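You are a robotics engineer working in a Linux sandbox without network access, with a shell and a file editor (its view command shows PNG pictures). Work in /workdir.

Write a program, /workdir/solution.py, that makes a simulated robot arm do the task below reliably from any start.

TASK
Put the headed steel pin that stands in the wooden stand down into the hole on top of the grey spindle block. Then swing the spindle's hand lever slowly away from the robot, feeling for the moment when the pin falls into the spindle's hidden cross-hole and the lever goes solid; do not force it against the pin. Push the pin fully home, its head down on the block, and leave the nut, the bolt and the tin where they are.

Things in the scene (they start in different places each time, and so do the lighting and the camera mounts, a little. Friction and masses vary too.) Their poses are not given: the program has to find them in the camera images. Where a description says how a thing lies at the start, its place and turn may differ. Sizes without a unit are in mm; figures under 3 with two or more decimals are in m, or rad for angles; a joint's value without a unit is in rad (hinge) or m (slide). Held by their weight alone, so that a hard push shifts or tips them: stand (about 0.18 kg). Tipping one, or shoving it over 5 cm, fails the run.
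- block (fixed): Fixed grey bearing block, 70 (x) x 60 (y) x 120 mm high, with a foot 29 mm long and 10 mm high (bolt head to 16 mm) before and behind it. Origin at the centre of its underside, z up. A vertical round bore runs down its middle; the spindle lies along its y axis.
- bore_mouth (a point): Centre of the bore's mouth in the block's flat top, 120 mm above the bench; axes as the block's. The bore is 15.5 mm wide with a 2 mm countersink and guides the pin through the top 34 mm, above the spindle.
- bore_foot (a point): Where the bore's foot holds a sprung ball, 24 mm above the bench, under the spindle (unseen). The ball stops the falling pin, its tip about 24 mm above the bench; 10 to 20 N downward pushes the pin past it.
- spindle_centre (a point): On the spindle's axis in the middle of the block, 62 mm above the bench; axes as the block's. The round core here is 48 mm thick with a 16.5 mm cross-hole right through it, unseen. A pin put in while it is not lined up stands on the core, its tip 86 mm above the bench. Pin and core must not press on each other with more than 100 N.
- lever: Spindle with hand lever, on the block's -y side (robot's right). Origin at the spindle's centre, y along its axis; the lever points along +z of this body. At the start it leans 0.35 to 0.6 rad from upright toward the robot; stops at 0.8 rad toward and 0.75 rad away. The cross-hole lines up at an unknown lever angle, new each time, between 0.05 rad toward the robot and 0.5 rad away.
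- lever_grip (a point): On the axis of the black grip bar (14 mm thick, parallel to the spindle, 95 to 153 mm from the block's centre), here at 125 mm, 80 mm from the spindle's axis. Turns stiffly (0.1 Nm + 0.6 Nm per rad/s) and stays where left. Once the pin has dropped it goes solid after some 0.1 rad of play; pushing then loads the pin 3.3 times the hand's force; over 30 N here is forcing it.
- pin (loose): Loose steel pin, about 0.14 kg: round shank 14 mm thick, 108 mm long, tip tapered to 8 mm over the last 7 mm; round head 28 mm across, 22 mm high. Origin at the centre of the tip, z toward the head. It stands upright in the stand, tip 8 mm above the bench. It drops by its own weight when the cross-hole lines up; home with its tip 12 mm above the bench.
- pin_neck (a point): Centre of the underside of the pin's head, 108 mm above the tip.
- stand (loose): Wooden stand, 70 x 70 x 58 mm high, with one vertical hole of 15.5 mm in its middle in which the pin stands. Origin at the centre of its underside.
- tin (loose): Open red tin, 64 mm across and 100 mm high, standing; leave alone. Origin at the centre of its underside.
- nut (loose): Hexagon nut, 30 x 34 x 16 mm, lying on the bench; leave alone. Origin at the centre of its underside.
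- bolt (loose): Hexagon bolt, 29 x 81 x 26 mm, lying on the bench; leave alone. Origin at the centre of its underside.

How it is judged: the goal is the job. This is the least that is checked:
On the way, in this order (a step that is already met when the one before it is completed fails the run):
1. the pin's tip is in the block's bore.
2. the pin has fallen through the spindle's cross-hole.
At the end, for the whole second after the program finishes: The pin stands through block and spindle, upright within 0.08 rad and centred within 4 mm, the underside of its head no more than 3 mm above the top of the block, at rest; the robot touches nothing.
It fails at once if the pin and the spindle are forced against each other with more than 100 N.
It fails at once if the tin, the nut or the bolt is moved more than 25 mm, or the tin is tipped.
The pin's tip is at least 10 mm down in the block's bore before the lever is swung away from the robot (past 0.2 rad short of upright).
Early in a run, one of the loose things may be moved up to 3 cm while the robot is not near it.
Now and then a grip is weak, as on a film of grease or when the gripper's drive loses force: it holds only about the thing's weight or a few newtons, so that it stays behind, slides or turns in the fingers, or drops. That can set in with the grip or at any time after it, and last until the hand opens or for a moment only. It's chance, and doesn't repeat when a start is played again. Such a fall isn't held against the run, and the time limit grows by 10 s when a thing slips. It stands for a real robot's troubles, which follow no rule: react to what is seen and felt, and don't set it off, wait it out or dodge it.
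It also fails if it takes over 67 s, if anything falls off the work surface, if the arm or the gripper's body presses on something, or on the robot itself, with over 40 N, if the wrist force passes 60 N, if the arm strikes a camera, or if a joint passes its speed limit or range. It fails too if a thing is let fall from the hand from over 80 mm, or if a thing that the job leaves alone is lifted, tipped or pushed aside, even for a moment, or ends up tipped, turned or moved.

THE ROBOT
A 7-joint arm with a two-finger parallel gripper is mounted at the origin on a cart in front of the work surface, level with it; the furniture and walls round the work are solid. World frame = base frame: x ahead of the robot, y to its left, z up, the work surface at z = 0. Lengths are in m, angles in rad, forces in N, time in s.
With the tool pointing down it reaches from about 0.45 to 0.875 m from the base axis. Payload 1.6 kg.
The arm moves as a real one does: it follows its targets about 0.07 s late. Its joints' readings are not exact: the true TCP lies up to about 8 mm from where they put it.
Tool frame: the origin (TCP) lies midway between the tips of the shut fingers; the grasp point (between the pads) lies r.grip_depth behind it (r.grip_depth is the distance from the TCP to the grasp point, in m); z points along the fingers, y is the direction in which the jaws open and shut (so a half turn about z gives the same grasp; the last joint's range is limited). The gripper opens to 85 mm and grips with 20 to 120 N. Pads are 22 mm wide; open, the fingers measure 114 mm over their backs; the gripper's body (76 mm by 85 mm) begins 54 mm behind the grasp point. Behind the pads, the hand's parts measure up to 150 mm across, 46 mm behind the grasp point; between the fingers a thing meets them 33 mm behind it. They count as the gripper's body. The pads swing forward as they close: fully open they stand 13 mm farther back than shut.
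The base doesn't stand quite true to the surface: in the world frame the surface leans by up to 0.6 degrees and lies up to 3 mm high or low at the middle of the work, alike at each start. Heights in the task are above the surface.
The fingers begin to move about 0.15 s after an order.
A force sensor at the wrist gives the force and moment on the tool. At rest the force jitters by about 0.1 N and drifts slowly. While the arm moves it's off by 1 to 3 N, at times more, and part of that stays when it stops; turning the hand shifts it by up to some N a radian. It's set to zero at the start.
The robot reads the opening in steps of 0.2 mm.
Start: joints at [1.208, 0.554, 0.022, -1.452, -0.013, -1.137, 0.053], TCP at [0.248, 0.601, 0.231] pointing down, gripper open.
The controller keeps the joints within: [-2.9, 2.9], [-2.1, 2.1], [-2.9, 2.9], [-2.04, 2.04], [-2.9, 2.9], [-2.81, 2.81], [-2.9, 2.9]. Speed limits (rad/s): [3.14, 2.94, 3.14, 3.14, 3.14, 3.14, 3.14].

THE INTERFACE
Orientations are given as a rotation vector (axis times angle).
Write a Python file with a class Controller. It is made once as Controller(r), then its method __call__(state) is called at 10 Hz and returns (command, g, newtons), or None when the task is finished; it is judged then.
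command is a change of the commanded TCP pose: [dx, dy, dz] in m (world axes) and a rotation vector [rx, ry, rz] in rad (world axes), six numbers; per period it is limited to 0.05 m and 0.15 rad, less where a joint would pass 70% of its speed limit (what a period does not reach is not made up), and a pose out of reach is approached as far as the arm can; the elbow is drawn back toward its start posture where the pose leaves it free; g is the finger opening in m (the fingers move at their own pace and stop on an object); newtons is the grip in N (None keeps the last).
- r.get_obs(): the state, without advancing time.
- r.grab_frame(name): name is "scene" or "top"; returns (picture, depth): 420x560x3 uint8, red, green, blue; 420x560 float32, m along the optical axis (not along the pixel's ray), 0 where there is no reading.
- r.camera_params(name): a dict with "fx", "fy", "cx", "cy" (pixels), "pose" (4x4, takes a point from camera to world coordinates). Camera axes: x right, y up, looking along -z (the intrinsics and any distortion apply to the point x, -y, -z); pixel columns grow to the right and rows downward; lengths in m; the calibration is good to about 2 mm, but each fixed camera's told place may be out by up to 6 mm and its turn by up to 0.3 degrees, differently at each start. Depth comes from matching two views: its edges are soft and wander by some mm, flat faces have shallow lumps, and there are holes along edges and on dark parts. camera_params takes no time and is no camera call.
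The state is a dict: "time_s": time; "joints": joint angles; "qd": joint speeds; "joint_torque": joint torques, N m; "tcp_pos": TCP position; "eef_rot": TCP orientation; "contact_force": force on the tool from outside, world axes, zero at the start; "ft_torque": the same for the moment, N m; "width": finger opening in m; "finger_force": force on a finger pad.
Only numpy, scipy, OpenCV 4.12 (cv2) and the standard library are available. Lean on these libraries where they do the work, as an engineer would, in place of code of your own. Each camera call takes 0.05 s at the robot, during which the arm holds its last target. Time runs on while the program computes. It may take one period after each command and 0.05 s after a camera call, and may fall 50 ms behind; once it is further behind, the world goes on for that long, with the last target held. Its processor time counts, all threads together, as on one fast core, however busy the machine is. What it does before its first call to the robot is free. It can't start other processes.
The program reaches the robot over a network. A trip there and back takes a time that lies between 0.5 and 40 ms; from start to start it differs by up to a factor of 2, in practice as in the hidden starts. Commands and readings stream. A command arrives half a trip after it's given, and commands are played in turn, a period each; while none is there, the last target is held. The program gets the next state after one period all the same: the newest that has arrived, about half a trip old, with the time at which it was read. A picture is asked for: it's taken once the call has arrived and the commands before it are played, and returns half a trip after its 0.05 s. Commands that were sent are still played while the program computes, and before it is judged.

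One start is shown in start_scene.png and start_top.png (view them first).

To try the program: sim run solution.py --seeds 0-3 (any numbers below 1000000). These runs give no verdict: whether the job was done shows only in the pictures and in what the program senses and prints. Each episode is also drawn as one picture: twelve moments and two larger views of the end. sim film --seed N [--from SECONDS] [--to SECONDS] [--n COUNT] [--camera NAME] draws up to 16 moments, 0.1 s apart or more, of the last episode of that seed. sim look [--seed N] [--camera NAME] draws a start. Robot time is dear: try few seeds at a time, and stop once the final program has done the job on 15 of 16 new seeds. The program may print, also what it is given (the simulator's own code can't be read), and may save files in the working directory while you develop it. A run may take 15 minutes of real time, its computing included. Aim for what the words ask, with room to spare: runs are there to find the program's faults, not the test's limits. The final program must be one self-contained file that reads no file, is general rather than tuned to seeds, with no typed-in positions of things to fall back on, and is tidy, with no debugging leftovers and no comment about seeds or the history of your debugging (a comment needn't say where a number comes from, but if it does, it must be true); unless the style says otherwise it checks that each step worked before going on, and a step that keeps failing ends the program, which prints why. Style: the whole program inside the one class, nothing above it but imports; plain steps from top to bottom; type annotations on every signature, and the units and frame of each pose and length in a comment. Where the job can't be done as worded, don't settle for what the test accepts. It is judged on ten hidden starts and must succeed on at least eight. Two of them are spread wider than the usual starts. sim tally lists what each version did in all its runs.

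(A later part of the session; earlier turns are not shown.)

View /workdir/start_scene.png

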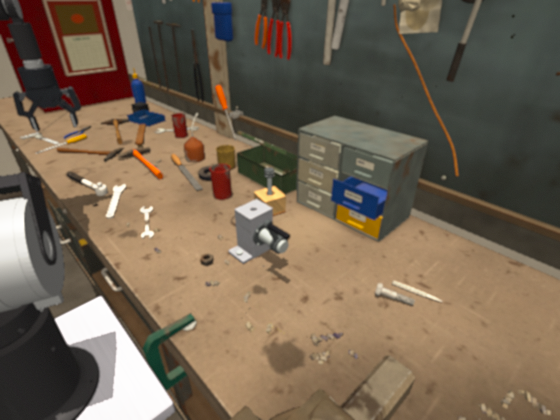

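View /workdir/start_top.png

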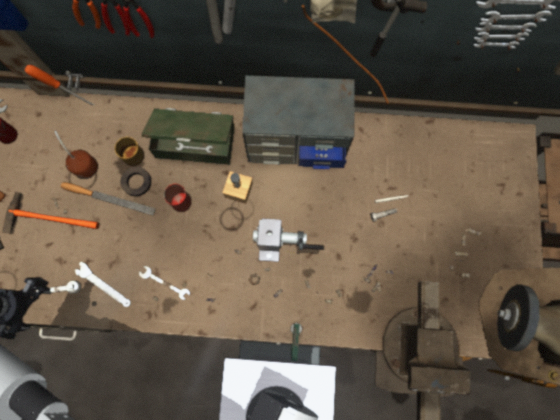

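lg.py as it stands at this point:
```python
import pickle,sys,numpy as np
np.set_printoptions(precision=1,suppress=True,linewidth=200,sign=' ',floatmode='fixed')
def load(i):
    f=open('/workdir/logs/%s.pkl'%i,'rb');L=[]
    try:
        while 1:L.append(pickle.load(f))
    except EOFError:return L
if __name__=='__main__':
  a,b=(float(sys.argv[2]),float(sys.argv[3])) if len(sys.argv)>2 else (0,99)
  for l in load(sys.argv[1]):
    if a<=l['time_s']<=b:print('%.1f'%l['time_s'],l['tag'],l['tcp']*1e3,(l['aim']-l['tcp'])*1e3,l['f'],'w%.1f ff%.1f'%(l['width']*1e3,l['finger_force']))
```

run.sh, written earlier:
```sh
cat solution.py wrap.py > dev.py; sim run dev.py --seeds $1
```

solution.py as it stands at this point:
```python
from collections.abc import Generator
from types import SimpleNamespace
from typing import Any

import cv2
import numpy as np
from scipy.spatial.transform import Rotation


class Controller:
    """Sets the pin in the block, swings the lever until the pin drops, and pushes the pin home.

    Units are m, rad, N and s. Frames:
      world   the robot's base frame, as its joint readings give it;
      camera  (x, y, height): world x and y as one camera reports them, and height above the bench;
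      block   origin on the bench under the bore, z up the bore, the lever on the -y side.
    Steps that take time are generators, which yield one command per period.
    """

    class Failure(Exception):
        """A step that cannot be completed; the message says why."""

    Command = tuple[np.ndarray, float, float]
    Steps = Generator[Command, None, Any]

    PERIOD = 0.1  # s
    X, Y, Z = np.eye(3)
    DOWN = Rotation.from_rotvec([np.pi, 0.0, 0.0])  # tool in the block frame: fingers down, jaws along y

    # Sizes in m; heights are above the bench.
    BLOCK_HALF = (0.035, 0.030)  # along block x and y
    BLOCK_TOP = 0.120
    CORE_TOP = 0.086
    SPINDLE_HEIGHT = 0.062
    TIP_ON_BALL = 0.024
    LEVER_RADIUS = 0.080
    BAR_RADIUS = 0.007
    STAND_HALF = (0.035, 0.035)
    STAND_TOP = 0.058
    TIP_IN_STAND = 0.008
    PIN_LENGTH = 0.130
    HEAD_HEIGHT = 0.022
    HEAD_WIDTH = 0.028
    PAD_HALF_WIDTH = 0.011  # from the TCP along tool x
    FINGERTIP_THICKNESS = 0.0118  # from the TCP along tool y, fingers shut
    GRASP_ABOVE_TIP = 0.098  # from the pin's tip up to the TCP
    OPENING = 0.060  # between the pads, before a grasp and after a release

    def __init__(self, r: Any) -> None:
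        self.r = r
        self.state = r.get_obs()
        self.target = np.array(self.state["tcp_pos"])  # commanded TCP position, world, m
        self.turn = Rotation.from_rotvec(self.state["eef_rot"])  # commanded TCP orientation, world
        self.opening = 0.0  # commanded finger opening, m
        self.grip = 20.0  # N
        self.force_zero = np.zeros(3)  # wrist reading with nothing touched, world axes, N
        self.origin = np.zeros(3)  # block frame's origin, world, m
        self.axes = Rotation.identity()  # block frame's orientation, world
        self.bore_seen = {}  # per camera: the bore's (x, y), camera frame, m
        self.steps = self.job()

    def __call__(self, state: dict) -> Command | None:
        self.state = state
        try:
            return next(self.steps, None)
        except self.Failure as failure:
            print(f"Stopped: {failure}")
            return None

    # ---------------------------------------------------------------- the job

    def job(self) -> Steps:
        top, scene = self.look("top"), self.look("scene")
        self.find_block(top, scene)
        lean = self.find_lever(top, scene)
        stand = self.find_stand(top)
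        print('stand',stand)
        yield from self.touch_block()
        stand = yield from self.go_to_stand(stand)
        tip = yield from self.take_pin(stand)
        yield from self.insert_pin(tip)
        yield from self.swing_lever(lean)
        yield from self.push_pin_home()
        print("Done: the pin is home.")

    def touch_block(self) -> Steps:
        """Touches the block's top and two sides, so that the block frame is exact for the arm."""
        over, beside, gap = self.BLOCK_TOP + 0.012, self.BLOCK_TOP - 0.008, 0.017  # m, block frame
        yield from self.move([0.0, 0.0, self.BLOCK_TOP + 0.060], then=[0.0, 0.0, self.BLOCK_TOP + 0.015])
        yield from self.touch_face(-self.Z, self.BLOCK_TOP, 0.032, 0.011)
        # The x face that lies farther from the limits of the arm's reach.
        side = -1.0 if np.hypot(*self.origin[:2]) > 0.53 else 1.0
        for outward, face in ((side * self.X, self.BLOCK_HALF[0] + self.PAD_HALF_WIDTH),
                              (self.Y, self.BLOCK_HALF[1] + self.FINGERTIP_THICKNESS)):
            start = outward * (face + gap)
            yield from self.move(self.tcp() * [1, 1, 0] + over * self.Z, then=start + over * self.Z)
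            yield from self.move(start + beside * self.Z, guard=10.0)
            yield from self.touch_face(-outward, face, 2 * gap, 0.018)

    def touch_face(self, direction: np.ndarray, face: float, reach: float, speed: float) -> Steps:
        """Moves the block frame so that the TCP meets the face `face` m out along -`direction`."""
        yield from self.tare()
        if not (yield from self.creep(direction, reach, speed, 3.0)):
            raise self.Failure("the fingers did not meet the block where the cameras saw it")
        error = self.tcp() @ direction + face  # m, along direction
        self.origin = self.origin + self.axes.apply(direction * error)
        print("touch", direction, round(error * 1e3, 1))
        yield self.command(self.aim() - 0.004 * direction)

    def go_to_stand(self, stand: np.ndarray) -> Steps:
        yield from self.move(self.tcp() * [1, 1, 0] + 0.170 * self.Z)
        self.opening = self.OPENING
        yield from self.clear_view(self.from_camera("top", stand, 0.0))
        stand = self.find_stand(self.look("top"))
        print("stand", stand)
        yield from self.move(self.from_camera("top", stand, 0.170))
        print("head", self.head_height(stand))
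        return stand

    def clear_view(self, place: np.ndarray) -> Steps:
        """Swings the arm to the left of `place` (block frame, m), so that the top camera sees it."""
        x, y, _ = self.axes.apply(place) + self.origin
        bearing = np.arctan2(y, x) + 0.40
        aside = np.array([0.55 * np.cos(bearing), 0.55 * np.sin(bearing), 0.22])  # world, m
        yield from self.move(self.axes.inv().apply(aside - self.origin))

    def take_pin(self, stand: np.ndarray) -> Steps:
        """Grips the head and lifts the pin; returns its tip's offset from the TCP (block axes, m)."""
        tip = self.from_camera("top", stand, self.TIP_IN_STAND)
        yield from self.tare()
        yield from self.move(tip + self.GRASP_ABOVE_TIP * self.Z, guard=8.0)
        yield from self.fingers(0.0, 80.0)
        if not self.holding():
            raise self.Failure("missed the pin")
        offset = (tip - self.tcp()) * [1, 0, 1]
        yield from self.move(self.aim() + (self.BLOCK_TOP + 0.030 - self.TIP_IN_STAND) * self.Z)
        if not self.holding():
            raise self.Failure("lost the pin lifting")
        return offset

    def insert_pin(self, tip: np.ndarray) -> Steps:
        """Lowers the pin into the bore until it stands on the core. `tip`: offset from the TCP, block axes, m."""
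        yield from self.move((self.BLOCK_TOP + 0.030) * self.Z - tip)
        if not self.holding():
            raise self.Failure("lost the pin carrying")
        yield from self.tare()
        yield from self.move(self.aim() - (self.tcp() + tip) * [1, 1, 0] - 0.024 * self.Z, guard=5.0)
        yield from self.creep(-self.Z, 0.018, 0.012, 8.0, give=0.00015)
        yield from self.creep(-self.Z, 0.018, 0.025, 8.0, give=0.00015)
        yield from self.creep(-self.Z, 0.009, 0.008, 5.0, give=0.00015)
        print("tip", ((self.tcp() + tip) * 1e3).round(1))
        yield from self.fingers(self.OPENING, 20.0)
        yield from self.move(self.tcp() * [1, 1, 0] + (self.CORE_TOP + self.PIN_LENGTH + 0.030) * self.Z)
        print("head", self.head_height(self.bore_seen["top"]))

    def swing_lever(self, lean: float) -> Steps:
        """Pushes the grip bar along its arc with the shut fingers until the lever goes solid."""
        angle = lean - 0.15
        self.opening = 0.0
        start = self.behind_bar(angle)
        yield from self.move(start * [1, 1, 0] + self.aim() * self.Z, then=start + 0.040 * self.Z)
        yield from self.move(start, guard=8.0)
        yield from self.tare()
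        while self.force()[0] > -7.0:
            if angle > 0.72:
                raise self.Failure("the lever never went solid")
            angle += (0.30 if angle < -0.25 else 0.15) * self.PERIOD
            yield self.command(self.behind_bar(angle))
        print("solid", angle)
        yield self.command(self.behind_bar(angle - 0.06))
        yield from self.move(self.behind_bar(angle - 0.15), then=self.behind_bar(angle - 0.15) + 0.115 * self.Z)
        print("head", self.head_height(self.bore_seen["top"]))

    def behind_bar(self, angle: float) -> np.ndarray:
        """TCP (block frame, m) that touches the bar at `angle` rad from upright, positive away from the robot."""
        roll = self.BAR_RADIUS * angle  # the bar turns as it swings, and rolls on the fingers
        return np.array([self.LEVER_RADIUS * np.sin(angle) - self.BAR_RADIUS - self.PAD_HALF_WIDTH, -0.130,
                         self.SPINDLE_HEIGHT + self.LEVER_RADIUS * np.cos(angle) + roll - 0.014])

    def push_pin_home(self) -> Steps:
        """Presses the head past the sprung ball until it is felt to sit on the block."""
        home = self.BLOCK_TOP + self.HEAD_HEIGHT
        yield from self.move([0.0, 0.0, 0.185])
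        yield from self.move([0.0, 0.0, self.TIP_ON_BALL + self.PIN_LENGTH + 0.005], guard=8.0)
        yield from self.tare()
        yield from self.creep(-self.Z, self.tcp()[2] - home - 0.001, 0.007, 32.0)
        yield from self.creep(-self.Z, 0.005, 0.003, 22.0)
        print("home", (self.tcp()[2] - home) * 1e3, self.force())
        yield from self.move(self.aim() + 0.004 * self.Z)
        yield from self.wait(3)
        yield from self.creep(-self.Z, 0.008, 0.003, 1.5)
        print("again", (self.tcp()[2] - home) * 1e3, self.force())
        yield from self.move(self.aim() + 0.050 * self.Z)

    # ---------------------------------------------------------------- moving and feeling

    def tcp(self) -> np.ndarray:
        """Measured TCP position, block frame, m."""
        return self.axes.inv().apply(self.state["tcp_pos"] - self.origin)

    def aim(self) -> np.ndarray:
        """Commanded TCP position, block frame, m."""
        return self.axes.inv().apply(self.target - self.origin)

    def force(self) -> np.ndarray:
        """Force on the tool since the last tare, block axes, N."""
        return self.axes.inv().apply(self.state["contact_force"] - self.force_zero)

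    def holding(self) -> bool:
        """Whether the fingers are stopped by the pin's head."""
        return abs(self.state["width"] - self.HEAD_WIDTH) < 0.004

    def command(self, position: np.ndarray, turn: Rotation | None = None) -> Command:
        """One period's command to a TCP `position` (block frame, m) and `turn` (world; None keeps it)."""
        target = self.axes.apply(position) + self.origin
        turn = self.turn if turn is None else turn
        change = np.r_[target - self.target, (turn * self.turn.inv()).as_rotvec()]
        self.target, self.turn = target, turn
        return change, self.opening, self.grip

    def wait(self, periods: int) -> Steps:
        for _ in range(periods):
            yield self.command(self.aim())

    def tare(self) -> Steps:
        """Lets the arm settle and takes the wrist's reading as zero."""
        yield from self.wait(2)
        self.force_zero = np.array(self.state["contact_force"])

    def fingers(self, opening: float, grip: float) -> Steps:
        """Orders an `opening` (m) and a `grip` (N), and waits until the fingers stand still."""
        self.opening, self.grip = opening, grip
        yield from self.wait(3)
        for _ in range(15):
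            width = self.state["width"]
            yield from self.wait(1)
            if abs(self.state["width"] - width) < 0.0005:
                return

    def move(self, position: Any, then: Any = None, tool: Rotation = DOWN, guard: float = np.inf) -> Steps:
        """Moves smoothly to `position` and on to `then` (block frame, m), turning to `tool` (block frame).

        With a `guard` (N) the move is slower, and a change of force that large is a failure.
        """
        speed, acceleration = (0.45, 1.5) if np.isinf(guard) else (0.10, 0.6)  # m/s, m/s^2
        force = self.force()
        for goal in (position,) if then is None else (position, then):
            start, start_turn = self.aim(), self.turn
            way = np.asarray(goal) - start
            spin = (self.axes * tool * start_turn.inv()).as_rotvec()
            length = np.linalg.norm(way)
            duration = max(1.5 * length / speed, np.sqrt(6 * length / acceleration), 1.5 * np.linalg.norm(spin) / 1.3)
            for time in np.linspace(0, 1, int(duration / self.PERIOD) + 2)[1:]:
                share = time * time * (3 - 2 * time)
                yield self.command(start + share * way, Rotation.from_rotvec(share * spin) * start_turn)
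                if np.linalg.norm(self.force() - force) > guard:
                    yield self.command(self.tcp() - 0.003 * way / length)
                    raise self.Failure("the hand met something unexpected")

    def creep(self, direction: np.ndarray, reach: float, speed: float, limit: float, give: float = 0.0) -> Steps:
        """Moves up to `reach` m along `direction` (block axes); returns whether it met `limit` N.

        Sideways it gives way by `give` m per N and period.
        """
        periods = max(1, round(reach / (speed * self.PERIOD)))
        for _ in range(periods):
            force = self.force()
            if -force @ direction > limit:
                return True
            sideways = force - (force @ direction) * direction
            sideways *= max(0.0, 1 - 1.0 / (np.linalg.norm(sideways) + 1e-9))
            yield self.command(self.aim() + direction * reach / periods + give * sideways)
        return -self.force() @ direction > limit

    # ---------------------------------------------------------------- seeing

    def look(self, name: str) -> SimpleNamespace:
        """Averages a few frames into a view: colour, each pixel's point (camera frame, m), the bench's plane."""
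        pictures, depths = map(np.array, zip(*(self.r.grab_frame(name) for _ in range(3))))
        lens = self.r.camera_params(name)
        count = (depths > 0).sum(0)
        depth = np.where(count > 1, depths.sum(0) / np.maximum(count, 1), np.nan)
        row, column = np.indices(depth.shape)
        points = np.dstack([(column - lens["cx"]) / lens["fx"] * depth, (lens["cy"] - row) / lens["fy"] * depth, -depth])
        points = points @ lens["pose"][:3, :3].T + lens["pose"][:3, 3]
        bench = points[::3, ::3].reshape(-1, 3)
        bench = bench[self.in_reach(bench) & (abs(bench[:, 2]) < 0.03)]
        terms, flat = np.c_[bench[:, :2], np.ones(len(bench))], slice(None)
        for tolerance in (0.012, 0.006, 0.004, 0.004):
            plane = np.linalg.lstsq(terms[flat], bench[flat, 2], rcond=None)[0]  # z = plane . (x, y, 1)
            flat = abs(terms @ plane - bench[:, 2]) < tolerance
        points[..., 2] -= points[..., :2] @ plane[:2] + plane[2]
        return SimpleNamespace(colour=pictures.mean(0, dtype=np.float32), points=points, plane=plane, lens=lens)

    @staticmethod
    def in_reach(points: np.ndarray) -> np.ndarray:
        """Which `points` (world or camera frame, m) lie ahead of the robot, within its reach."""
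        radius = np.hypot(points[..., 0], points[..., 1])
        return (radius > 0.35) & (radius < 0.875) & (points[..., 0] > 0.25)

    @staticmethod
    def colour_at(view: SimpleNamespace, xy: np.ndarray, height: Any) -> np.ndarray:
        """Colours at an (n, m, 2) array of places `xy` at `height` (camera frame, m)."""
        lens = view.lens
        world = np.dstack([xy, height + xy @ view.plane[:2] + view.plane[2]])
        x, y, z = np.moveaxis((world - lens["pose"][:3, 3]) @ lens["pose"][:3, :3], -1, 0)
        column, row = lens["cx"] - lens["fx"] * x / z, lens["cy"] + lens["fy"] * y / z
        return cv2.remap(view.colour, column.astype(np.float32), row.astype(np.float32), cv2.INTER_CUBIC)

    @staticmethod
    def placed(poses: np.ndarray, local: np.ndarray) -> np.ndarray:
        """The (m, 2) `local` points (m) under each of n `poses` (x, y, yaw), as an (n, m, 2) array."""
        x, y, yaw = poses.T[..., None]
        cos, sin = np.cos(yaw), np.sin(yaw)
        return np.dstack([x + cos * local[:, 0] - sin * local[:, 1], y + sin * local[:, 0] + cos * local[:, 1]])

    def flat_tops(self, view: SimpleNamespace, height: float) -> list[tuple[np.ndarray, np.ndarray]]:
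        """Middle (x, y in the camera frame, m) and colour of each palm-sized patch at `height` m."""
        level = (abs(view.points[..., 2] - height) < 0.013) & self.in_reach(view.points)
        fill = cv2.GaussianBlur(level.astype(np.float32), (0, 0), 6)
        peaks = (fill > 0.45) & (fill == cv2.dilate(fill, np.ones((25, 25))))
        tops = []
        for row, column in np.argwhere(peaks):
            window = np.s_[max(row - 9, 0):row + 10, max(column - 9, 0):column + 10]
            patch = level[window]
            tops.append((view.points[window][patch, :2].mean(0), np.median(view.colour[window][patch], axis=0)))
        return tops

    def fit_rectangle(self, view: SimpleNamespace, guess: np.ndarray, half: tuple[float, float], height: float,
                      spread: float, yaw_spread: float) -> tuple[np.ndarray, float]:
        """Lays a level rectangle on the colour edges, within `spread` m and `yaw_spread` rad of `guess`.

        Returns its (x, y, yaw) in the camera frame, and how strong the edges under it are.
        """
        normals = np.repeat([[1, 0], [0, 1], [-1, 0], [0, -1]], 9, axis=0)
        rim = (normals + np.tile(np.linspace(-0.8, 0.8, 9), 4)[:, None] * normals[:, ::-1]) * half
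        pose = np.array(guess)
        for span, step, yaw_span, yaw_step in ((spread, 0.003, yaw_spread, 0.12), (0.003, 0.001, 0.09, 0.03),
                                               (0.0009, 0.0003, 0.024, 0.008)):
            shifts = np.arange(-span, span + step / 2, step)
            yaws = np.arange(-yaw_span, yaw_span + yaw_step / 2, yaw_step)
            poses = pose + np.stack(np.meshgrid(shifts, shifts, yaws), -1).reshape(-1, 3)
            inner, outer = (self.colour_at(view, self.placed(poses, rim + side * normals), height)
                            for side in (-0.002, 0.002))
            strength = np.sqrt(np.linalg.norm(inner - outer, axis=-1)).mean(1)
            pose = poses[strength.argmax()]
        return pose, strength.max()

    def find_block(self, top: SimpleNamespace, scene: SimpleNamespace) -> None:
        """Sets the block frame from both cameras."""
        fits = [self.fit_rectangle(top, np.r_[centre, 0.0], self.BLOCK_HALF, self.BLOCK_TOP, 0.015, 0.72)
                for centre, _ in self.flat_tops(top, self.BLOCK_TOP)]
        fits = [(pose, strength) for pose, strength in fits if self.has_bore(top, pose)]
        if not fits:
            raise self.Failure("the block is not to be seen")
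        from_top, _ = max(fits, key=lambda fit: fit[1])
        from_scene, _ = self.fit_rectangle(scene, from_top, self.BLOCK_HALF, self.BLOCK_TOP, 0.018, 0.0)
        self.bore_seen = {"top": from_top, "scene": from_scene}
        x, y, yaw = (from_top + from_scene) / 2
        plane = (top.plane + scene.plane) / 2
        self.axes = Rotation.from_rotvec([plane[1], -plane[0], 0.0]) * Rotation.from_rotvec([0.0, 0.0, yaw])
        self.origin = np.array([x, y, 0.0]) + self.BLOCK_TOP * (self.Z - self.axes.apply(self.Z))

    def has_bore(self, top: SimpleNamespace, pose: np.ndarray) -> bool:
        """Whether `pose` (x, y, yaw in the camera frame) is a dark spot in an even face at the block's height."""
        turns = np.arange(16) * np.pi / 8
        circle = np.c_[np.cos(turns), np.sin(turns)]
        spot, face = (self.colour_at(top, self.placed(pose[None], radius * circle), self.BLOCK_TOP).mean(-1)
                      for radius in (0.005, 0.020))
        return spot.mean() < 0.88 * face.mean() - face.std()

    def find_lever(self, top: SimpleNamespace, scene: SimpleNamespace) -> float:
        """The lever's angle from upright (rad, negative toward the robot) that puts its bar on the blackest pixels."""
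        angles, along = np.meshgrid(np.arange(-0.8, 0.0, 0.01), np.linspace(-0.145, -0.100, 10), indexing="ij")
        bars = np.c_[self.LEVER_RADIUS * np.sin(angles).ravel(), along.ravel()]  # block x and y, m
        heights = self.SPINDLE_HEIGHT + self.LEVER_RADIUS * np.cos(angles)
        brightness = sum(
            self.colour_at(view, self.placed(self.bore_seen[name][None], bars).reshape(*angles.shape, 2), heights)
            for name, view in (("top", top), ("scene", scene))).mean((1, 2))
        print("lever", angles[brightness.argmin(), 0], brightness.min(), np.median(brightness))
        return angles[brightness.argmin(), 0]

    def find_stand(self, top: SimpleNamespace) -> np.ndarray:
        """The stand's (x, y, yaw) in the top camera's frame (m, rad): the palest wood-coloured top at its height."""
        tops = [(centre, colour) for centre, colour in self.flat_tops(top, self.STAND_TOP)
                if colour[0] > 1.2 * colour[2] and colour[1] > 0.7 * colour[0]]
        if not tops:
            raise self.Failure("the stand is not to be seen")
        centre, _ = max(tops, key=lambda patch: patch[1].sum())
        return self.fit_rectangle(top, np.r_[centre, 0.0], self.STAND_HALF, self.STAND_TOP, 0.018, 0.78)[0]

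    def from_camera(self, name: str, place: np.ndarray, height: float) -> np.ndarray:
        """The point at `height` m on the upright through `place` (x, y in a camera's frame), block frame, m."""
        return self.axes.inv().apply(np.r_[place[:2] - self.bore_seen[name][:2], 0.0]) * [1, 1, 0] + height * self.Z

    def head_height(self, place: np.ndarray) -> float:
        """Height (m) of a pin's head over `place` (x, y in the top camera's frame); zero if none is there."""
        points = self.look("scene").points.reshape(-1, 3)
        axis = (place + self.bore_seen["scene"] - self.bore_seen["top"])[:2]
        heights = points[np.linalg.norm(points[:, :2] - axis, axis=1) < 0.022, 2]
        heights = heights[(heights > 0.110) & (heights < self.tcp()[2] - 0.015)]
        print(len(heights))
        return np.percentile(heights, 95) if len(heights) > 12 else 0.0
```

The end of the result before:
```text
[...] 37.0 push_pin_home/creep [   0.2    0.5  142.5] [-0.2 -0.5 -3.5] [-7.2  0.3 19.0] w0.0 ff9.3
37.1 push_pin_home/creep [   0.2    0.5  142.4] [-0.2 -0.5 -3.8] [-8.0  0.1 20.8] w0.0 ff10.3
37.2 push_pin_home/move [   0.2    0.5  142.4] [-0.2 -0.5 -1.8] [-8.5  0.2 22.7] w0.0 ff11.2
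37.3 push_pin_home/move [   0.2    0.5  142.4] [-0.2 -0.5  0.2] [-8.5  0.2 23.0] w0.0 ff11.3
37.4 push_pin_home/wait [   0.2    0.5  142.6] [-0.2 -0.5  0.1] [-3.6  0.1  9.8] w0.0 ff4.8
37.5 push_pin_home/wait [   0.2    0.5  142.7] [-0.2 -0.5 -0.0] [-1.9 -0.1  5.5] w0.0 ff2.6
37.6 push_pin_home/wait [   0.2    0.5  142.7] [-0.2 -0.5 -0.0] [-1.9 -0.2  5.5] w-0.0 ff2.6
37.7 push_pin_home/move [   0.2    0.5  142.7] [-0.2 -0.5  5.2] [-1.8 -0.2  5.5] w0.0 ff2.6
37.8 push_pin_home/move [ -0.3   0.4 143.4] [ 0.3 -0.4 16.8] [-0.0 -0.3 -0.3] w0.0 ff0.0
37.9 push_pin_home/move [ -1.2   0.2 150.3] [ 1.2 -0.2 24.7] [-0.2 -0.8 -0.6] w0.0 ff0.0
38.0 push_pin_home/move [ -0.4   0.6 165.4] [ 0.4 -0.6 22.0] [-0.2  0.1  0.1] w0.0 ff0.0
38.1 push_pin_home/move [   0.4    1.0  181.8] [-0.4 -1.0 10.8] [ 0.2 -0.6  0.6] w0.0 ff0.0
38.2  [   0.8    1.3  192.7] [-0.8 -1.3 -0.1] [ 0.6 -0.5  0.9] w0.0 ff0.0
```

```bash
cd /workdir; python3 - <<'E'
s=open('solution.py').read()
s=s.replace("while self.force()[0] > -7.0:","while self.force()[0] > (-13.0 if angle < -0.2 else -8.0):").replace("(0.30 if angle < -0.25 else 0.15)","(0.25 if angle < -0.28 else 0.15)")
s=s.replace('self.aim() + 0.004 * self.Z)\n','self.tcp() + 0.004 * self.Z)\n')
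open('solution.py','w').write(s)
E
bash run.sh 1-8 | grep -v "^    [0-9]*$"
```

```text
seed 1: ran (40.13 s, 0.21 s of it while the program computed)
  peaks (forces smoothed over 0.04 s; joint_speed as a share of its limit): {'wrist_N': 23.45, 'joint_speed': 0.26}
  printed:
    id 754391
    lever -0.44999999999999973 65.42684 228.07922
    stand [ 0.5976342   0.32186676 -0.232     ]
    touch [-0. -0. -1.] 2.5
    touch [1. 0. 0.] -0.8
    touch [-0. -1. -0.] -1.5
    stand [ 0.59747889  0.32199988 -0.24      ]
    head 0.13497231556531944
    tip [ 1.8  1.7 87.2]
    head 0.21436217987832973
    solid 0.2350000000000007
    head 0.1526841605813552
    home 0.5071398275771355 [-7.61869406  0.75530204 22.23298932]
    again 0.8373351155228637 [0.12045887 0.0537817  2.11205094]
    Done: the pin is home.
seed 2: ran (40.58 s, 0.35 s of it while the program computed)
  peaks (forces smoothed over 0.04 s; joint_speed as a share of its limit): {'wrist_N': 23.81, 'joint_speed': 0.27}
  printed:
    id 382603
    lever -0.47999999999999976 71.254036 250.48488
    stand [0.56445843 0.28743888 0.42      ]
    touch [-0. -0. -1.] 2.8
    touch [1. 0. 0.] -1.5
    touch [-0. -1. -0.] -1.6
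    stand [0.56474774 0.28752892 0.42      ]
    head 0.13275769412415192
    tip [ 3.5  1.3 87.2]
    head 0.2127447470451877
    solid 0.24500000000000077
    head 0.15218079768843398
    home 0.47961082025460566 [-7.24320941  1.60794984 22.36357339]
    again 0.8185329877286041 [-0.12636985  0.36342528  2.30224035]
    Done: the pin is home.
seed 3: ran (17.7 s, 0.28 s of it while the program computed)
  peaks (forces smoothed over 0.04 s; joint_speed as a share of its limit): {'wrist_N': 13.05, 'joint_speed': 0.27}
  printed:
    id f11961
    lever -0.5999999999999999 88.90776 259.00833
    stand [ 0.45661811  0.29701986 -0.054     ]
    touch [-0. -0. -1.] 2.1
    touch [1. 0. 0.] -2.6
    touch [-0. -1. -0.] -5.4
    stand [ 0.45696418  0.29727833 -0.046     ]
    head 0.13212335656771196
    Stopped: lost the pin lifting
seed 4: ran (41.84 s, 0.22 s of it while the program computed)
  peaks (forces smoothed over 0.04 s; joint_speed as a share of its limit): {'wrist_N': 24.91, 'joint_speed': 0.28}
  printed:
    id 845c52
    lever -0.5899999999999999 100.1803 295.05966
    stand [0.43248867 0.33091907 0.382     ]
    touch [-0. -0. -1.] 1.2
    touch [1. 0. 0.] 1.7
    touch [-0. -1. -0.] -2.2
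    stand [0.43264781 0.33103921 0.382     ]
    head 0.13760348657514102
    tip [ 2.2  2.5 86.3]
    head 0.2132548728356854
    solid 0.515000000000001
    head 0.15066125532070673
    home 0.30861603353765643 [-8.09339491  1.43401112 23.32666431]
    again 0.6266942104808937 [-0.38375116  0.3460615   2.23745395]
    Done: the pin is home.
seed 5: ran (39.57 s, 0.14 s of it while the program computed)
  peaks (forces smoothed over 0.04 s; joint_speed as a share of its limit): {'wrist_N': 23.99, 'joint_speed': 0.28}
  printed:
    id b01b7a
    lever -0.4099999999999997 76.908554 284.91687
    stand [ 0.60086198  0.26798245 -0.12      ]
    touch [-0. -0. -1.] 1.6
    touch [-1. -0. -0.] 2.2
    touch [-0. -1. -0.] -3.0
    stand [ 0.6007996   0.26811383 -0.128     ]
    head 0.13531387660353614
    tip [ 0.3  0.6 86.5]
    head 0.21333584148186113
    solid 0.37000000000000083
    head 0.15085897958323755
    home 0.5248828883986367 [-5.93791621  3.13669887 23.27835329]
    again 0.852041900585826 [-0.43582483  0.09584717  2.06635194]
    Done: the pin is home.
seed 6: ran (39.05 s, 0.22 s of it while the program computed)
  peaks (forces smoothed over 0.04 s; joint_speed as a share of its limit): {'wrist_N': 24.23, 'joint_speed': 0.26}
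  printed:
    id fe70e2
    lever -0.34999999999999964 107.318985 273.43704
    stand [ 0.50285188  0.28784484 -0.502     ]
    touch [-0. -0. -1.] 1.5
    touch [1. 0. 0.] -1.4
    touch [-0. -1. -0.] -5.6
    stand [ 0.50302912  0.28791243 -0.502     ]
    head 0.13488044253566503
    tip [ 0.8  0.9 85.9]
    head 0.21038650170940915
    solid 0.29500000000000076
    head 0.1508743398828201
    home 0.49100902663049006 [-7.64553489  0.68182947 23.08114651]
    again 0.8187838822935056 [0.16725787 0.02015368 2.03498666]
    Done: the pin is home.
seed 7: ran (40.93 s, 0.2 s of it while the program computed)
  peaks (forces smoothed over 0.04 s; joint_speed as a share of its limit): {'wrist_N': 24.8, 'joint_speed': 0.28}
  printed:
    id b8221f
    lever -0.4199999999999997 81.89795 191.76639
    stand [0.4751982  0.40369796 0.202     ]
    touch [-0. -0. -1.] 0.7
    touch [1. 0. 0.] -2.7
    touch [-0. -1. -0.] -3.3
    stand [0.47546963 0.40334082 0.21      ]
    head 0.13255300210796192
    tip [ 1.3  1.2 86.3]
    head 0.20797933410806987
    solid 0.585000000000001
    head 0.15320694992553696
    home 0.42656508782024094 [-7.96059232  1.6255268  23.61879201]
    again 0.767669394881626 [-0.33336907  0.35091235  2.25087382]
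    Done: the pin is home.
seed 8: ran (40.81 s, 0.28 s of it while the program computed)
  peaks (forces smoothed over 0.04 s; joint_speed as a share of its limit): {'wrist_N': 23.08, 'joint_speed': 0.26}
  printed:
    id 04e8a8
    lever -0.4199999999999997 95.18287 253.99496
    stand [ 0.60861123  0.22224567 -0.592     ]
    touch [-0. -0. -1.] 3.1
    touch [1. 0. 0.] 1.4
    touch [-0. -1. -0.] -8.2
    stand [ 0.60852647  0.22210954 -0.592     ]
    head 0.13499880266026257
    tip [ 2.5  0.7 85.9]
    head 0.2109907348041597
    solid 0.3600000000000008
    head 0.1475767779844685
    home 0.39203650149083336 [-6.57509599  2.91268937 22.23761651]
    again 0.728199204119151 [-0.19965551  0.28819125  2.15704922]
    Done: the pin is home.
seed 1 drawn, picture: /workdir/pics/film_24_1.png
seed 2 drawn, picture: /workdir/pics/film_24_2.png
seed 3 drawn, picture: /workdir/pics/film_24_3.png
seed 4 drawn, picture: /workdir/pics/film_24_4.png
seed 5 drawn, picture: /workdir/pics/film_24_5.png
seed 6 drawn, picture: /workdir/pics/film_24_6.png
seed 7 drawn, picture: /workdir/pics/film_24_7.png
seed 8 drawn, picture: /workdir/pics/film_24_8.png
8 run
```

```bash
cd /workdir; python3 lg.py f11961 14 20; sim film --seed 3 --from 14.8 --to 17.7 --n 12; for i in 382603 845c52; do python3 lg.py $i 14 23 | grep -E "fingers|creep"; done; cat > lv.py <<'E'
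import sys;from lg import *
for i in sys.argv[1:]:
    L=load(i);S=[l for l in L if l['tag']=='swing_lever']
    print(i,np.array([-l['f'][0] for l in S[::3]]),'end',np.array([-l['f'][0] for l in S[-4:]]),'peak',max(np.linalg.norm(l['f']) for l in L if l['tag'].startswith('swing')).round(1))
    print('   push',np.array([l['f'][2] for l in L if l['tag'].startswith('push_pin_home/creep')][4:30]))
E
python3 lv.py 754391 382603 845c52 b01b7a fe70e2 b8221f 04e8a8
```

```text
14.0 take_pin/tare/wait [-157.4  260.8  170.4] [-0.5  0.4 -0.4] [-0.2  0.2  0.1] w59.9 ff0.0
14.1 take_pin/move [-157.6  261.3  170.6] [-0.3 -0.1 -2.4] [ 0.0  0.0  0.0] w59.9 ff0.0
14.2 take_pin/move [-157.4  261.9  170.7] [-0.5 -0.7 -7.3] [ 0.2  0.0 -0.3] w59.9 ff0.0
14.3 take_pin/move [-156.6  262.9  169.2] [ -1.3  -1.7 -13.0] [ 0.7  0.2  0.4] w59.9 ff0.0
14.4 take_pin/move [-157.0  262.7  163.0] [ -0.9  -1.5 -15.5] [ 0.5 -0.4  0.2] w59.9 ff0.0
14.5 take_pin/move [-157.4  262.3  154.1] [ -0.4  -1.1 -16.1] [ 0.2  0.2 -0.1] w59.9 ff0.0
14.6 take_pin/move [-157.7  262.0  144.4] [ -0.2  -0.8 -15.8] [ 0.2 -0.5 -0.1] w59.9 ff0.0
14.7 take_pin/move [-157.8  261.9  134.6] [ -0.1  -0.7 -14.8] [ 0.0  0.0  0.1] w59.9 ff0.0
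14.8 take_pin/move [-157.9  261.7  125.3] [ -0.0  -0.5 -12.6] [ 0.5 -0.7 -0.2] w59.9 ff0.0
14.9 take_pin/move [-157.9  261.6  117.2] [ 0.0 -0.4 -9.4] [-0.0 -0.5 -0.4] w59.9 ff0.0
15.0 take_pin/move [-157.9  261.6  110.9] [ 0.1 -0.4 -4.9] [ 0.2 -0.3 -0.5] w59.9 ff0.0
15.1 take_pin/fingers/wait [-158.0  261.5  107.3] [ 0.1 -0.3 -1.3] [ 0.3 -0.6 -0.1] w59.9 ff0.0
15.2 take_pin/fingers/wait [-157.9  261.7  106.5] [-0.0 -0.5 -0.5] [ 0.6 -0.5  0.1] w59.9 ff0.0
15.3 take_pin/fingers/wait [-157.9  261.7  106.5] [ 0.0 -0.5 -0.5] [ 0.5 -0.4 -0.1] w54.2 ff0.0
15.4 take_pin/fingers/wait [-157.9  261.8  106.5] [ 0.0 -0.6 -0.5] [ 0.4 -0.4 -0.1] w39.3 ff0.0
15.5 take_pin/fingers/wait [-157.8  261.6  106.7] [-0.0 -0.4 -0.7] [ 1.2 -3.1  9.9] w26.0 ff78.0
15.6 take_pin/move [-157.8  261.4  106.8] [-0.1 -0.2  5.3] [ 0.2 -2.2  5.0] w26.0 ff78.2
15.7 take_pin/move [-158.5  261.0  107.8] [  0.6   0.2  20.4] [ 1.1 -0.4 -2.5] w26.0 ff77.4
15.8 take_pin/move [-159.2  260.5  116.4] [  1.3   0.7  34.5] [ 0.6 -0.5 -1.9] w27.8 ff5.4
15.9 take_pin/move [-158.8  261.2  135.8] [  0.9   0.0  41.2] [-0.0 -0.3 -1.1] w27.8 ff1.1
16.0 take_pin/move [-158.3  261.6  161.1] [ 0.4 -0.5 42.0] [ 1.1 -0.3 -0.8] w14.5 ff0.0
16.1 take_pin/move [-158.0  262.0  188.2] [ 0.1 -0.8 37.6] [-0.2 -0.0 -0.9] w0.4 ff0.0
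16.2 take_pin/move [-157.8  262.2  213.8] [-0.1 -1.0 28.1] [ 0.6  0.0  0.2] w0.0 ff0.0
16.3 take_pin/move [-157.6  262.3  234.6] [-0.2 -1.1 13.4] [ 0.5 -0.4  1.1] w0.0 ff0.0
16.4  [-157.4  262.3  247.3] [-0.5 -1.2  0.7] [ 0.1 -0.5  0.9] w0.0 ff0.0
picture: /workdir/pics/part_0_3.png
15.9 take_pin/fingers/wait [-76.9 326.8 107.2] [ 0.1 -0.4 -1.2] [-0.1  0.6  0.2] w59.9 ff0.0
16.0 take_pin/fingers/wait [-76.8 326.8 106.5] [-0.1 -0.5 -0.5] [ 0.2 -0.1  0.8] w59.9 ff0.0
16.1 take_pin/fingers/wait [-76.7 326.8 106.5] [-0.1 -0.5 -0.5] [ 0.0  0.1  0.5] w54.2 ff0.0
16.2 take_pin/fingers/wait [-76.7 326.8 106.5] [-0.1 -0.4 -0.5] [ 0.0  0.1  0.5] w39.3 ff0.0
16.3 take_pin/fingers/wait [-76.5 326.9 106.7] [-0.3 -0.5 -0.7] [ 0.7  0.7  7.0] w26.0 ff78.2
19.1 insert_pin/creep [   0.2    1.2  226.2] [ 0.2 -0.9 -2.6] [ 0.2 -0.3 -0.1] w26.0 ff78.6
19.2 insert_pin/creep [   0.5    1.0  224.5] [-0.0 -0.7 -2.2] [ 0.3 -0.1 -0.1] w26.0 ff78.6
19.3 insert_pin/creep [   0.8    0.9  224.0] [-0.3 -0.6 -2.8] [ 0.4  0.0  0.3] w26.0 ff78.6
19.4 insert_pin/creep [   0.8    0.8  223.1] [-0.3 -0.5 -3.1] [ 0.4 -0.1 -0.0] w26.0 ff78.6
19.5 insert_pin/creep [   0.7    0.8  221.8] [-0.2 -0.5 -3.0] [ 0.5 -0.1  0.1] w26.0 ff78.6
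19.6 insert_pin/creep [   0.7    0.8  220.4] [-0.2 -0.5 -2.8] [-0.1 -0.3  0.2] w26.0 ff78.6
19.7 insert_pin/creep [   0.8    0.8  219.3] [-0.3 -0.5 -2.9] [ 0.6 -0.4  0.4] w26.0 ff78.6
19.8 insert_pin/creep [   0.9    0.8  218.0] [-0.4 -0.5 -2.9] [ 1.0 -0.1  0.6] w26.0 ff78.6
19.9 insert_pin/creep [   1.0    0.9  216.9] [-0.5 -0.6 -2.9] [ 1.1  0.1  0.7] w26.0 ff78.6
20.0 insert_pin/creep [   1.1    0.9  215.7] [-0.5 -0.6 -2.9] [ 1.5  0.1  1.1] w26.0 ff78.6
20.1 insert_pin/creep [   1.2    0.9  214.6] [-0.5 -0.6 -3.0] [ 2.0  0.3  1.3] w26.0 ff78.7
20.2 insert_pin/creep [   1.4    1.0  213.4] [-0.5 -0.6 -3.0] [ 2.1  0.5  1.5] w26.0 ff78.7
20.3 insert_pin/creep [   1.4    1.0  212.1] [-0.3 -0.6 -2.9] [ 2.5  0.5  0.6] w26.0 ff78.6
20.4 insert_pin/creep [   1.5    1.0  210.7] [-0.1 -0.6 -2.8] [ 2.5  0.3  0.6] w26.0 ff78.6
20.5 insert_pin/creep [   1.6    1.0  209.5] [-0.0 -0.6 -2.7] [ 2.5  0.4  0.5] w26.0 ff78.6
20.6 insert_pin/creep [   1.7    1.0  208.3] [ 0.1 -0.5 -4.1] [ 2.7  0.7  0.5] w26.0 ff78.6
20.7 insert_pin/creep [   1.9    1.0  206.7] [ 0.1 -0.4 -5.1] [ 2.6  0.7  0.6] w26.0 ff78.6
20.8 insert_pin/creep [   2.0    1.1  204.0] [ 0.2 -0.4 -4.9] [ 2.1  0.5  0.8] w26.0 ff78.6
20.9 insert_pin/creep [   2.2    1.1  201.2] [ 0.3 -0.4 -4.7] [ 2.3  0.4  0.8] w26.0 ff78.6
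21.0 insert_pin/creep [   2.4    1.1  198.7] [ 0.3 -0.3 -4.7] [ 2.4  0.8  0.8] w26.0 ff78.6
21.1 insert_pin/creep [   2.5    1.1  196.1] [ 0.3 -0.3 -4.8] [ 1.9  0.3  0.8] w26.0 ff78.6
21.2 insert_pin/creep [   2.7    1.1  193.6] [ 0.2 -0.3 -4.8] [ 1.4  0.3  0.7] w26.0 ff78.6
21.3 insert_pin/creep [   2.8    1.1  191.0] [ 0.2 -0.3 -3.0] [ 1.6  0.2  0.6] w26.0 ff78.6
21.4 insert_pin/creep [   2.8    1.2  188.9] [ 0.3 -0.3 -1.8] [ 2.0  0.0  0.2] w26.0 ff78.6
21.5 insert_pin/creep [   3.0    1.2  188.3] [ 0.2 -0.4 -1.9] [ 1.6 -0.2  0.4] w26.0 ff78.6
21.6 insert_pin/creep [   3.1    1.3  187.7] [ 0.1 -0.5 -2.2] [ 1.2 -0.1  0.4] w26.0 ff78.6
21.7 insert_pin/creep [   3.2    1.3  186.9] [ 0.1 -0.5 -2.2] [ 1.1 -0.4  0.8] w26.0 ff78.6
21.8 insert_pin/creep [   3.3    1.3  186.1] [-0.0 -0.5 -2.2] [ 1.1 -0.1  4.1] w26.0 ff78.8
21.9 insert_pin/fingers/wait [   3.8    1.3  186.0] [-0.5 -0.5 -2.1] [ 0.6 -0.1  8.8] w26.0 ff79.2
22.0 insert_pin/fingers/wait [   4.0    1.2  185.9] [-0.8 -0.5 -2.0] [ 0.3 -0.2 10.5] w26.0 ff79.5
22.1 insert_pin/fingers/wait [   3.6    1.3  185.4] [-0.4 -0.5 -1.6] [ 0.6 -0.4  2.2] w31.9 ff0.0
22.2 insert_pin/fingers/wait [   3.0    1.3  184.6] [ 0.3 -0.5 -0.7] [ 0.5  0.0  1.8] w46.7 ff0.0
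22.3 insert_pin/fingers/wait [   3.1    1.2  184.5] [ 0.2 -0.5 -0.6] [ 0.4 -0.1  1.9] w59.7 ff0.0
14.9 take_pin/fingers/wait [-90.8 248.2 107.3] [ 0.1 -0.6 -1.3] [-0.2 -0.5 -0.3] w59.9 ff0.0
15.0 take_pin/fingers/wait [-90.6 248.1 106.5] [-0.1 -0.5 -0.5] [-0.0 -0.5  0.1] w59.9 ff0.0
15.1 take_pin/fingers/wait [-90.6 248.1 106.5] [-0.1 -0.5 -0.5] [ 0.0 -0.7 -0.3] w54.2 ff0.0
15.2 take_pin/fingers/wait [-90.6 248.1 106.5] [-0.1 -0.5 -0.5] [-0.0 -0.7 -0.1] w39.3 ff0.0
15.3 take_pin/fingers/wait [-90.4 248.1 106.7] [-0.3 -0.5 -0.7] [ 1.1 -2.6  7.6] w26.0 ff78.2
18.0 insert_pin/creep [   0.1    0.1  226.4] [ 0.1 -0.6 -2.8] [-0.3 -0.9 -0.3] w26.0 ff78.6
18.1 insert_pin/creep [  0.4  -0.0 224.6] [-0.1 -0.5 -2.2] [ 0.0 -0.9 -0.1] w26.0 ff78.6
18.2 insert_pin/creep [  0.6  -0.0 224.0] [-0.4 -0.5 -2.8] [ 0.1 -0.9 -0.1] w26.0 ff78.6
18.3 insert_pin/creep [  0.6  -0.0 223.1] [-0.4 -0.5 -3.1] [ 0.2 -1.0 -0.4] w26.0 ff78.6
18.4 insert_pin/creep [  0.6  -0.0 221.8] [-0.4 -0.5 -3.0] [-0.1 -0.9 -0.1] w26.0 ff78.6
18.5 insert_pin/creep [  0.5  -0.1 220.4] [-0.3 -0.5 -2.9] [ 0.1 -1.0 -0.1] w26.0 ff78.6
18.6 insert_pin/creep [  0.5  -0.1 219.1] [-0.3 -0.4 -2.8] [-0.2 -0.7 -0.0] w26.0 ff78.6
18.7 insert_pin/creep [  1.0  -0.1 218.4] [-0.7 -0.4 -3.3] [-0.5 -0.5  5.0] w26.0 ff79.1
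18.8 insert_pin/creep [   0.9    0.2  216.9] [-0.6 -0.7 -3.0] [ 0.4  0.3  0.8] w26.0 ff78.7
18.9 insert_pin/creep [   0.9    0.5  215.5] [-0.6 -1.0 -2.7] [ 0.7  0.9  1.5] w26.0 ff78.7
19.0 insert_pin/creep [   1.0    0.6  214.4] [-0.7 -1.0 -2.8] [ 1.0  1.5  2.0] w26.0 ff78.7
19.1 insert_pin/creep [   1.1    0.8  213.3] [-0.7 -0.9 -2.9] [ 1.1  2.5  2.1] w26.0 ff78.8
19.2 insert_pin/creep [   1.2    1.0  212.2] [-0.6 -0.8 -3.0] [ 1.4  3.4  3.0] w26.0 ff78.8
19.3 insert_pin/creep [   1.0    1.2  210.7] [-0.3 -0.7 -2.7] [ 1.7  3.1  1.0] w26.0 ff78.6
19.4 insert_pin/creep [   1.1    1.4  209.4] [-0.2 -0.5 -2.6] [ 1.8  3.4  0.9] w26.0 ff78.7
19.5 insert_pin/creep [   1.2    1.4  208.2] [-0.1 -0.2 -4.0] [ 1.6  3.3  1.1] w26.0 ff78.7
19.6 insert_pin/creep [   1.4    1.5  206.6] [-0.1  0.0 -5.0] [ 1.5  2.8  1.2] w26.0 ff78.7
19.7 insert_pin/creep [   1.4    1.6  204.0] [-0.0  0.2 -4.9] [ 1.2  2.3  0.6] w26.0 ff78.6
19.8 insert_pin/creep [   1.5    1.7  201.2] [ 0.0  0.2 -4.7] [ 1.2  1.9  0.9] w26.0 ff78.7
19.9 insert_pin/creep [   1.5    1.8  198.6] [ 0.0  0.3 -4.7] [ 1.3  1.9  0.7] w26.0 ff78.7
20.0 insert_pin/creep [   1.6    1.9  196.1] [ 0.0  0.2 -4.8] [ 1.4  1.1  0.3] w26.0 ff78.7
20.1 insert_pin/creep [   1.7    2.1  193.6] [ 0.0  0.2 -4.8] [ 1.1  0.9  0.2] w26.0 ff78.7
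20.2 insert_pin/creep [   1.8    2.1  191.0] [-0.0  0.1 -3.1] [ 1.1  0.7  0.5] w26.0 ff78.7
20.3 insert_pin/creep [   1.7    2.2  188.9] [ 0.0  0.0 -1.8] [ 1.0  0.2  0.2] w26.0 ff78.8
20.4 insert_pin/creep [   1.9    2.3  188.2] [-0.1 -0.0 -1.9] [ 1.0  0.1  0.1] w26.0 ff78.8
20.5 insert_pin/creep [   1.9    2.3  187.7] [-0.2 -0.1 -2.2] [ 0.8 -0.3  0.2] w26.0 ff78.8
20.6 insert_pin/creep [   1.9    2.4  186.9] [-0.2 -0.2 -2.2] [ 0.5 -0.3  0.2] w26.0 ff78.8
20.7 insert_pin/creep [   2.0    2.5  186.0] [-0.2 -0.2 -2.2] [ 0.5 -0.4  0.1] w26.0 ff78.8
20.8 insert_pin/creep [   2.0    2.5  185.2] [-0.2 -0.3 -2.2] [ 0.2 -0.4  2.7] w26.0 ff79.0
20.9 insert_pin/fingers/wait [   2.5    2.5  185.0] [-0.7 -0.3 -2.0] [-0.5 -0.1  8.0] w26.0 ff79.5
21.0 insert_pin/fingers/wait [   2.8    2.5  185.0] [-1.0 -0.3 -2.0] [-0.8  0.1  9.9] w26.0 ff79.6
21.1 insert_pin/fingers/wait [   2.3    2.5  184.5] [-0.6 -0.3 -1.5] [-0.6 -0.4  1.6] w31.9 ff0.0
21.2 insert_pin/fingers/wait [   1.6    2.5  183.7] [ 0.2 -0.3 -0.7] [-0.4 -0.6  1.2] w46.7 ff0.0
21.3 insert_pin/fingers/wait [   1.7    2.5  183.6] [ 0.0 -0.3 -0.6] [-0.4 -0.7  1.2] w59.7 ff0.0
754391 [-0.0  0.2  0.2  2.3  5.1  3.9  3.5  3.4  3.3  2.8  1.8  0.7  1.7  2.3  3.2  5.5] end [  4.2   5.5   7.9  10.2] peak 13.4
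   push [ 0.0 -0.2  0.1  0.1  1.0  2.1  2.5  2.2  1.9  1.8  1.0  1.2  2.2  1.8  1.9  1.4  1.7  1.0  1.0  1.0  0.9  1.0  2.4  4.4  7.0  8.6]
382603 [-0.0  0.0 -0.1  1.5  5.1  4.8  3.8  3.4  3.1  2.6  2.5  1.5  1.0  1.7  2.5  3.3  6.1] end [ 3.9  4.7  6.1  8.6] peak 11.9
   push [-0.0 -0.1  0.3  0.1 -0.0  0.1  3.0  2.9  3.4  3.0  2.7  2.2  2.3  2.5  1.9  1.9  1.5  1.5  1.4  1.4  1.2  1.1  2.2  4.7  7.0  9.1]
845c52 [-0.0  0.2 -0.1  2.5  4.8  6.3  7.2  4.5  3.9  3.4  3.0  2.7  2.7  2.6  2.4  2.4  2.3  2.3  1.7  1.4  1.8  2.2  2.5  5.6] end [ 4.0  5.6  7.8  9.9] peak 14.1
   push [-0.2  0.1  0.2  0.2  0.1  3.0  3.8  3.9  3.9  3.9  3.7  3.5  2.9  3.3  2.6  2.5  2.5  2.3  2.5  2.3  2.3  2.4  2.1  4.5  6.8  9.2]
b01b7a [-0.0  0.2 -0.4  2.1  5.2  3.3  3.1  3.0  2.6  2.5  2.2  2.2  2.4  0.9  1.4  2.0  2.1  3.5  8.1] end [ 3.5  4.3  6.0  8.1] peak 11.2
   push [-0.2 -0.1 -0.1 -0.0  2.0  2.5  2.3  2.2  2.3  1.1  2.3  2.1  2.2  2.7  2.0  1.7  1.5  1.1  1.2  1.1  1.0  1.1  2.8  5.8  8.7 11.4]
fe70e2 [-0.0  0.1  0.0  3.3  3.4  3.5  3.6  3.1  2.8  2.8  2.7  0.4  2.1  2.3  2.5  4.1] end [ 3.6  4.1  5.5  8.1] peak 11.4
   push [  0.1   0.3   0.6   0.5   2.6   3.4   4.1   4.1   4.1   3.8   3.3   3.1   2.9   3.2   2.6   2.7   2.6   2.7   2.8   2.8   2.4   2.1   3.7   6.1   8.6  10.9]
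b8221f [-0.0  0.2  0.8  2.3  5.6  4.3  4.0  4.0  4.1  3.0  3.0  3.2  3.1  3.0  3.0  2.5  2.7  2.7  1.4  2.1  2.9  3.0  4.0  9.6] end [ 4.0  5.0  7.2  9.6] peak 13.2
   push [-0.1 -0.1  0.3  0.2 -0.1  3.2  3.2  3.6  3.5  3.4  3.0  2.4  2.5  2.5  2.2  2.1  2.1  1.9  1.6  1.9  1.8  1.7  1.7  5.0  7.2  9.4]
04e8a8 [-0.0  0.3  0.2  2.7  4.6  4.2  3.8  2.8  2.9  3.0  2.7  2.7  2.7  1.6  1.6  2.3  2.5  4.2  8.8] end [ 4.2  4.8  6.5  8.8] peak 12.5
   push [ 0.2  0.3  0.4  0.1  0.2  3.4  3.4  4.1  3.6  3.3  3.0  2.7  2.3  2.8  2.4  2.5  2.4  2.3  1.8  1.7  1.7  1.8  1.9  4.7  6.8  8.9]
```

View /workdir/pics/part_0_3.png

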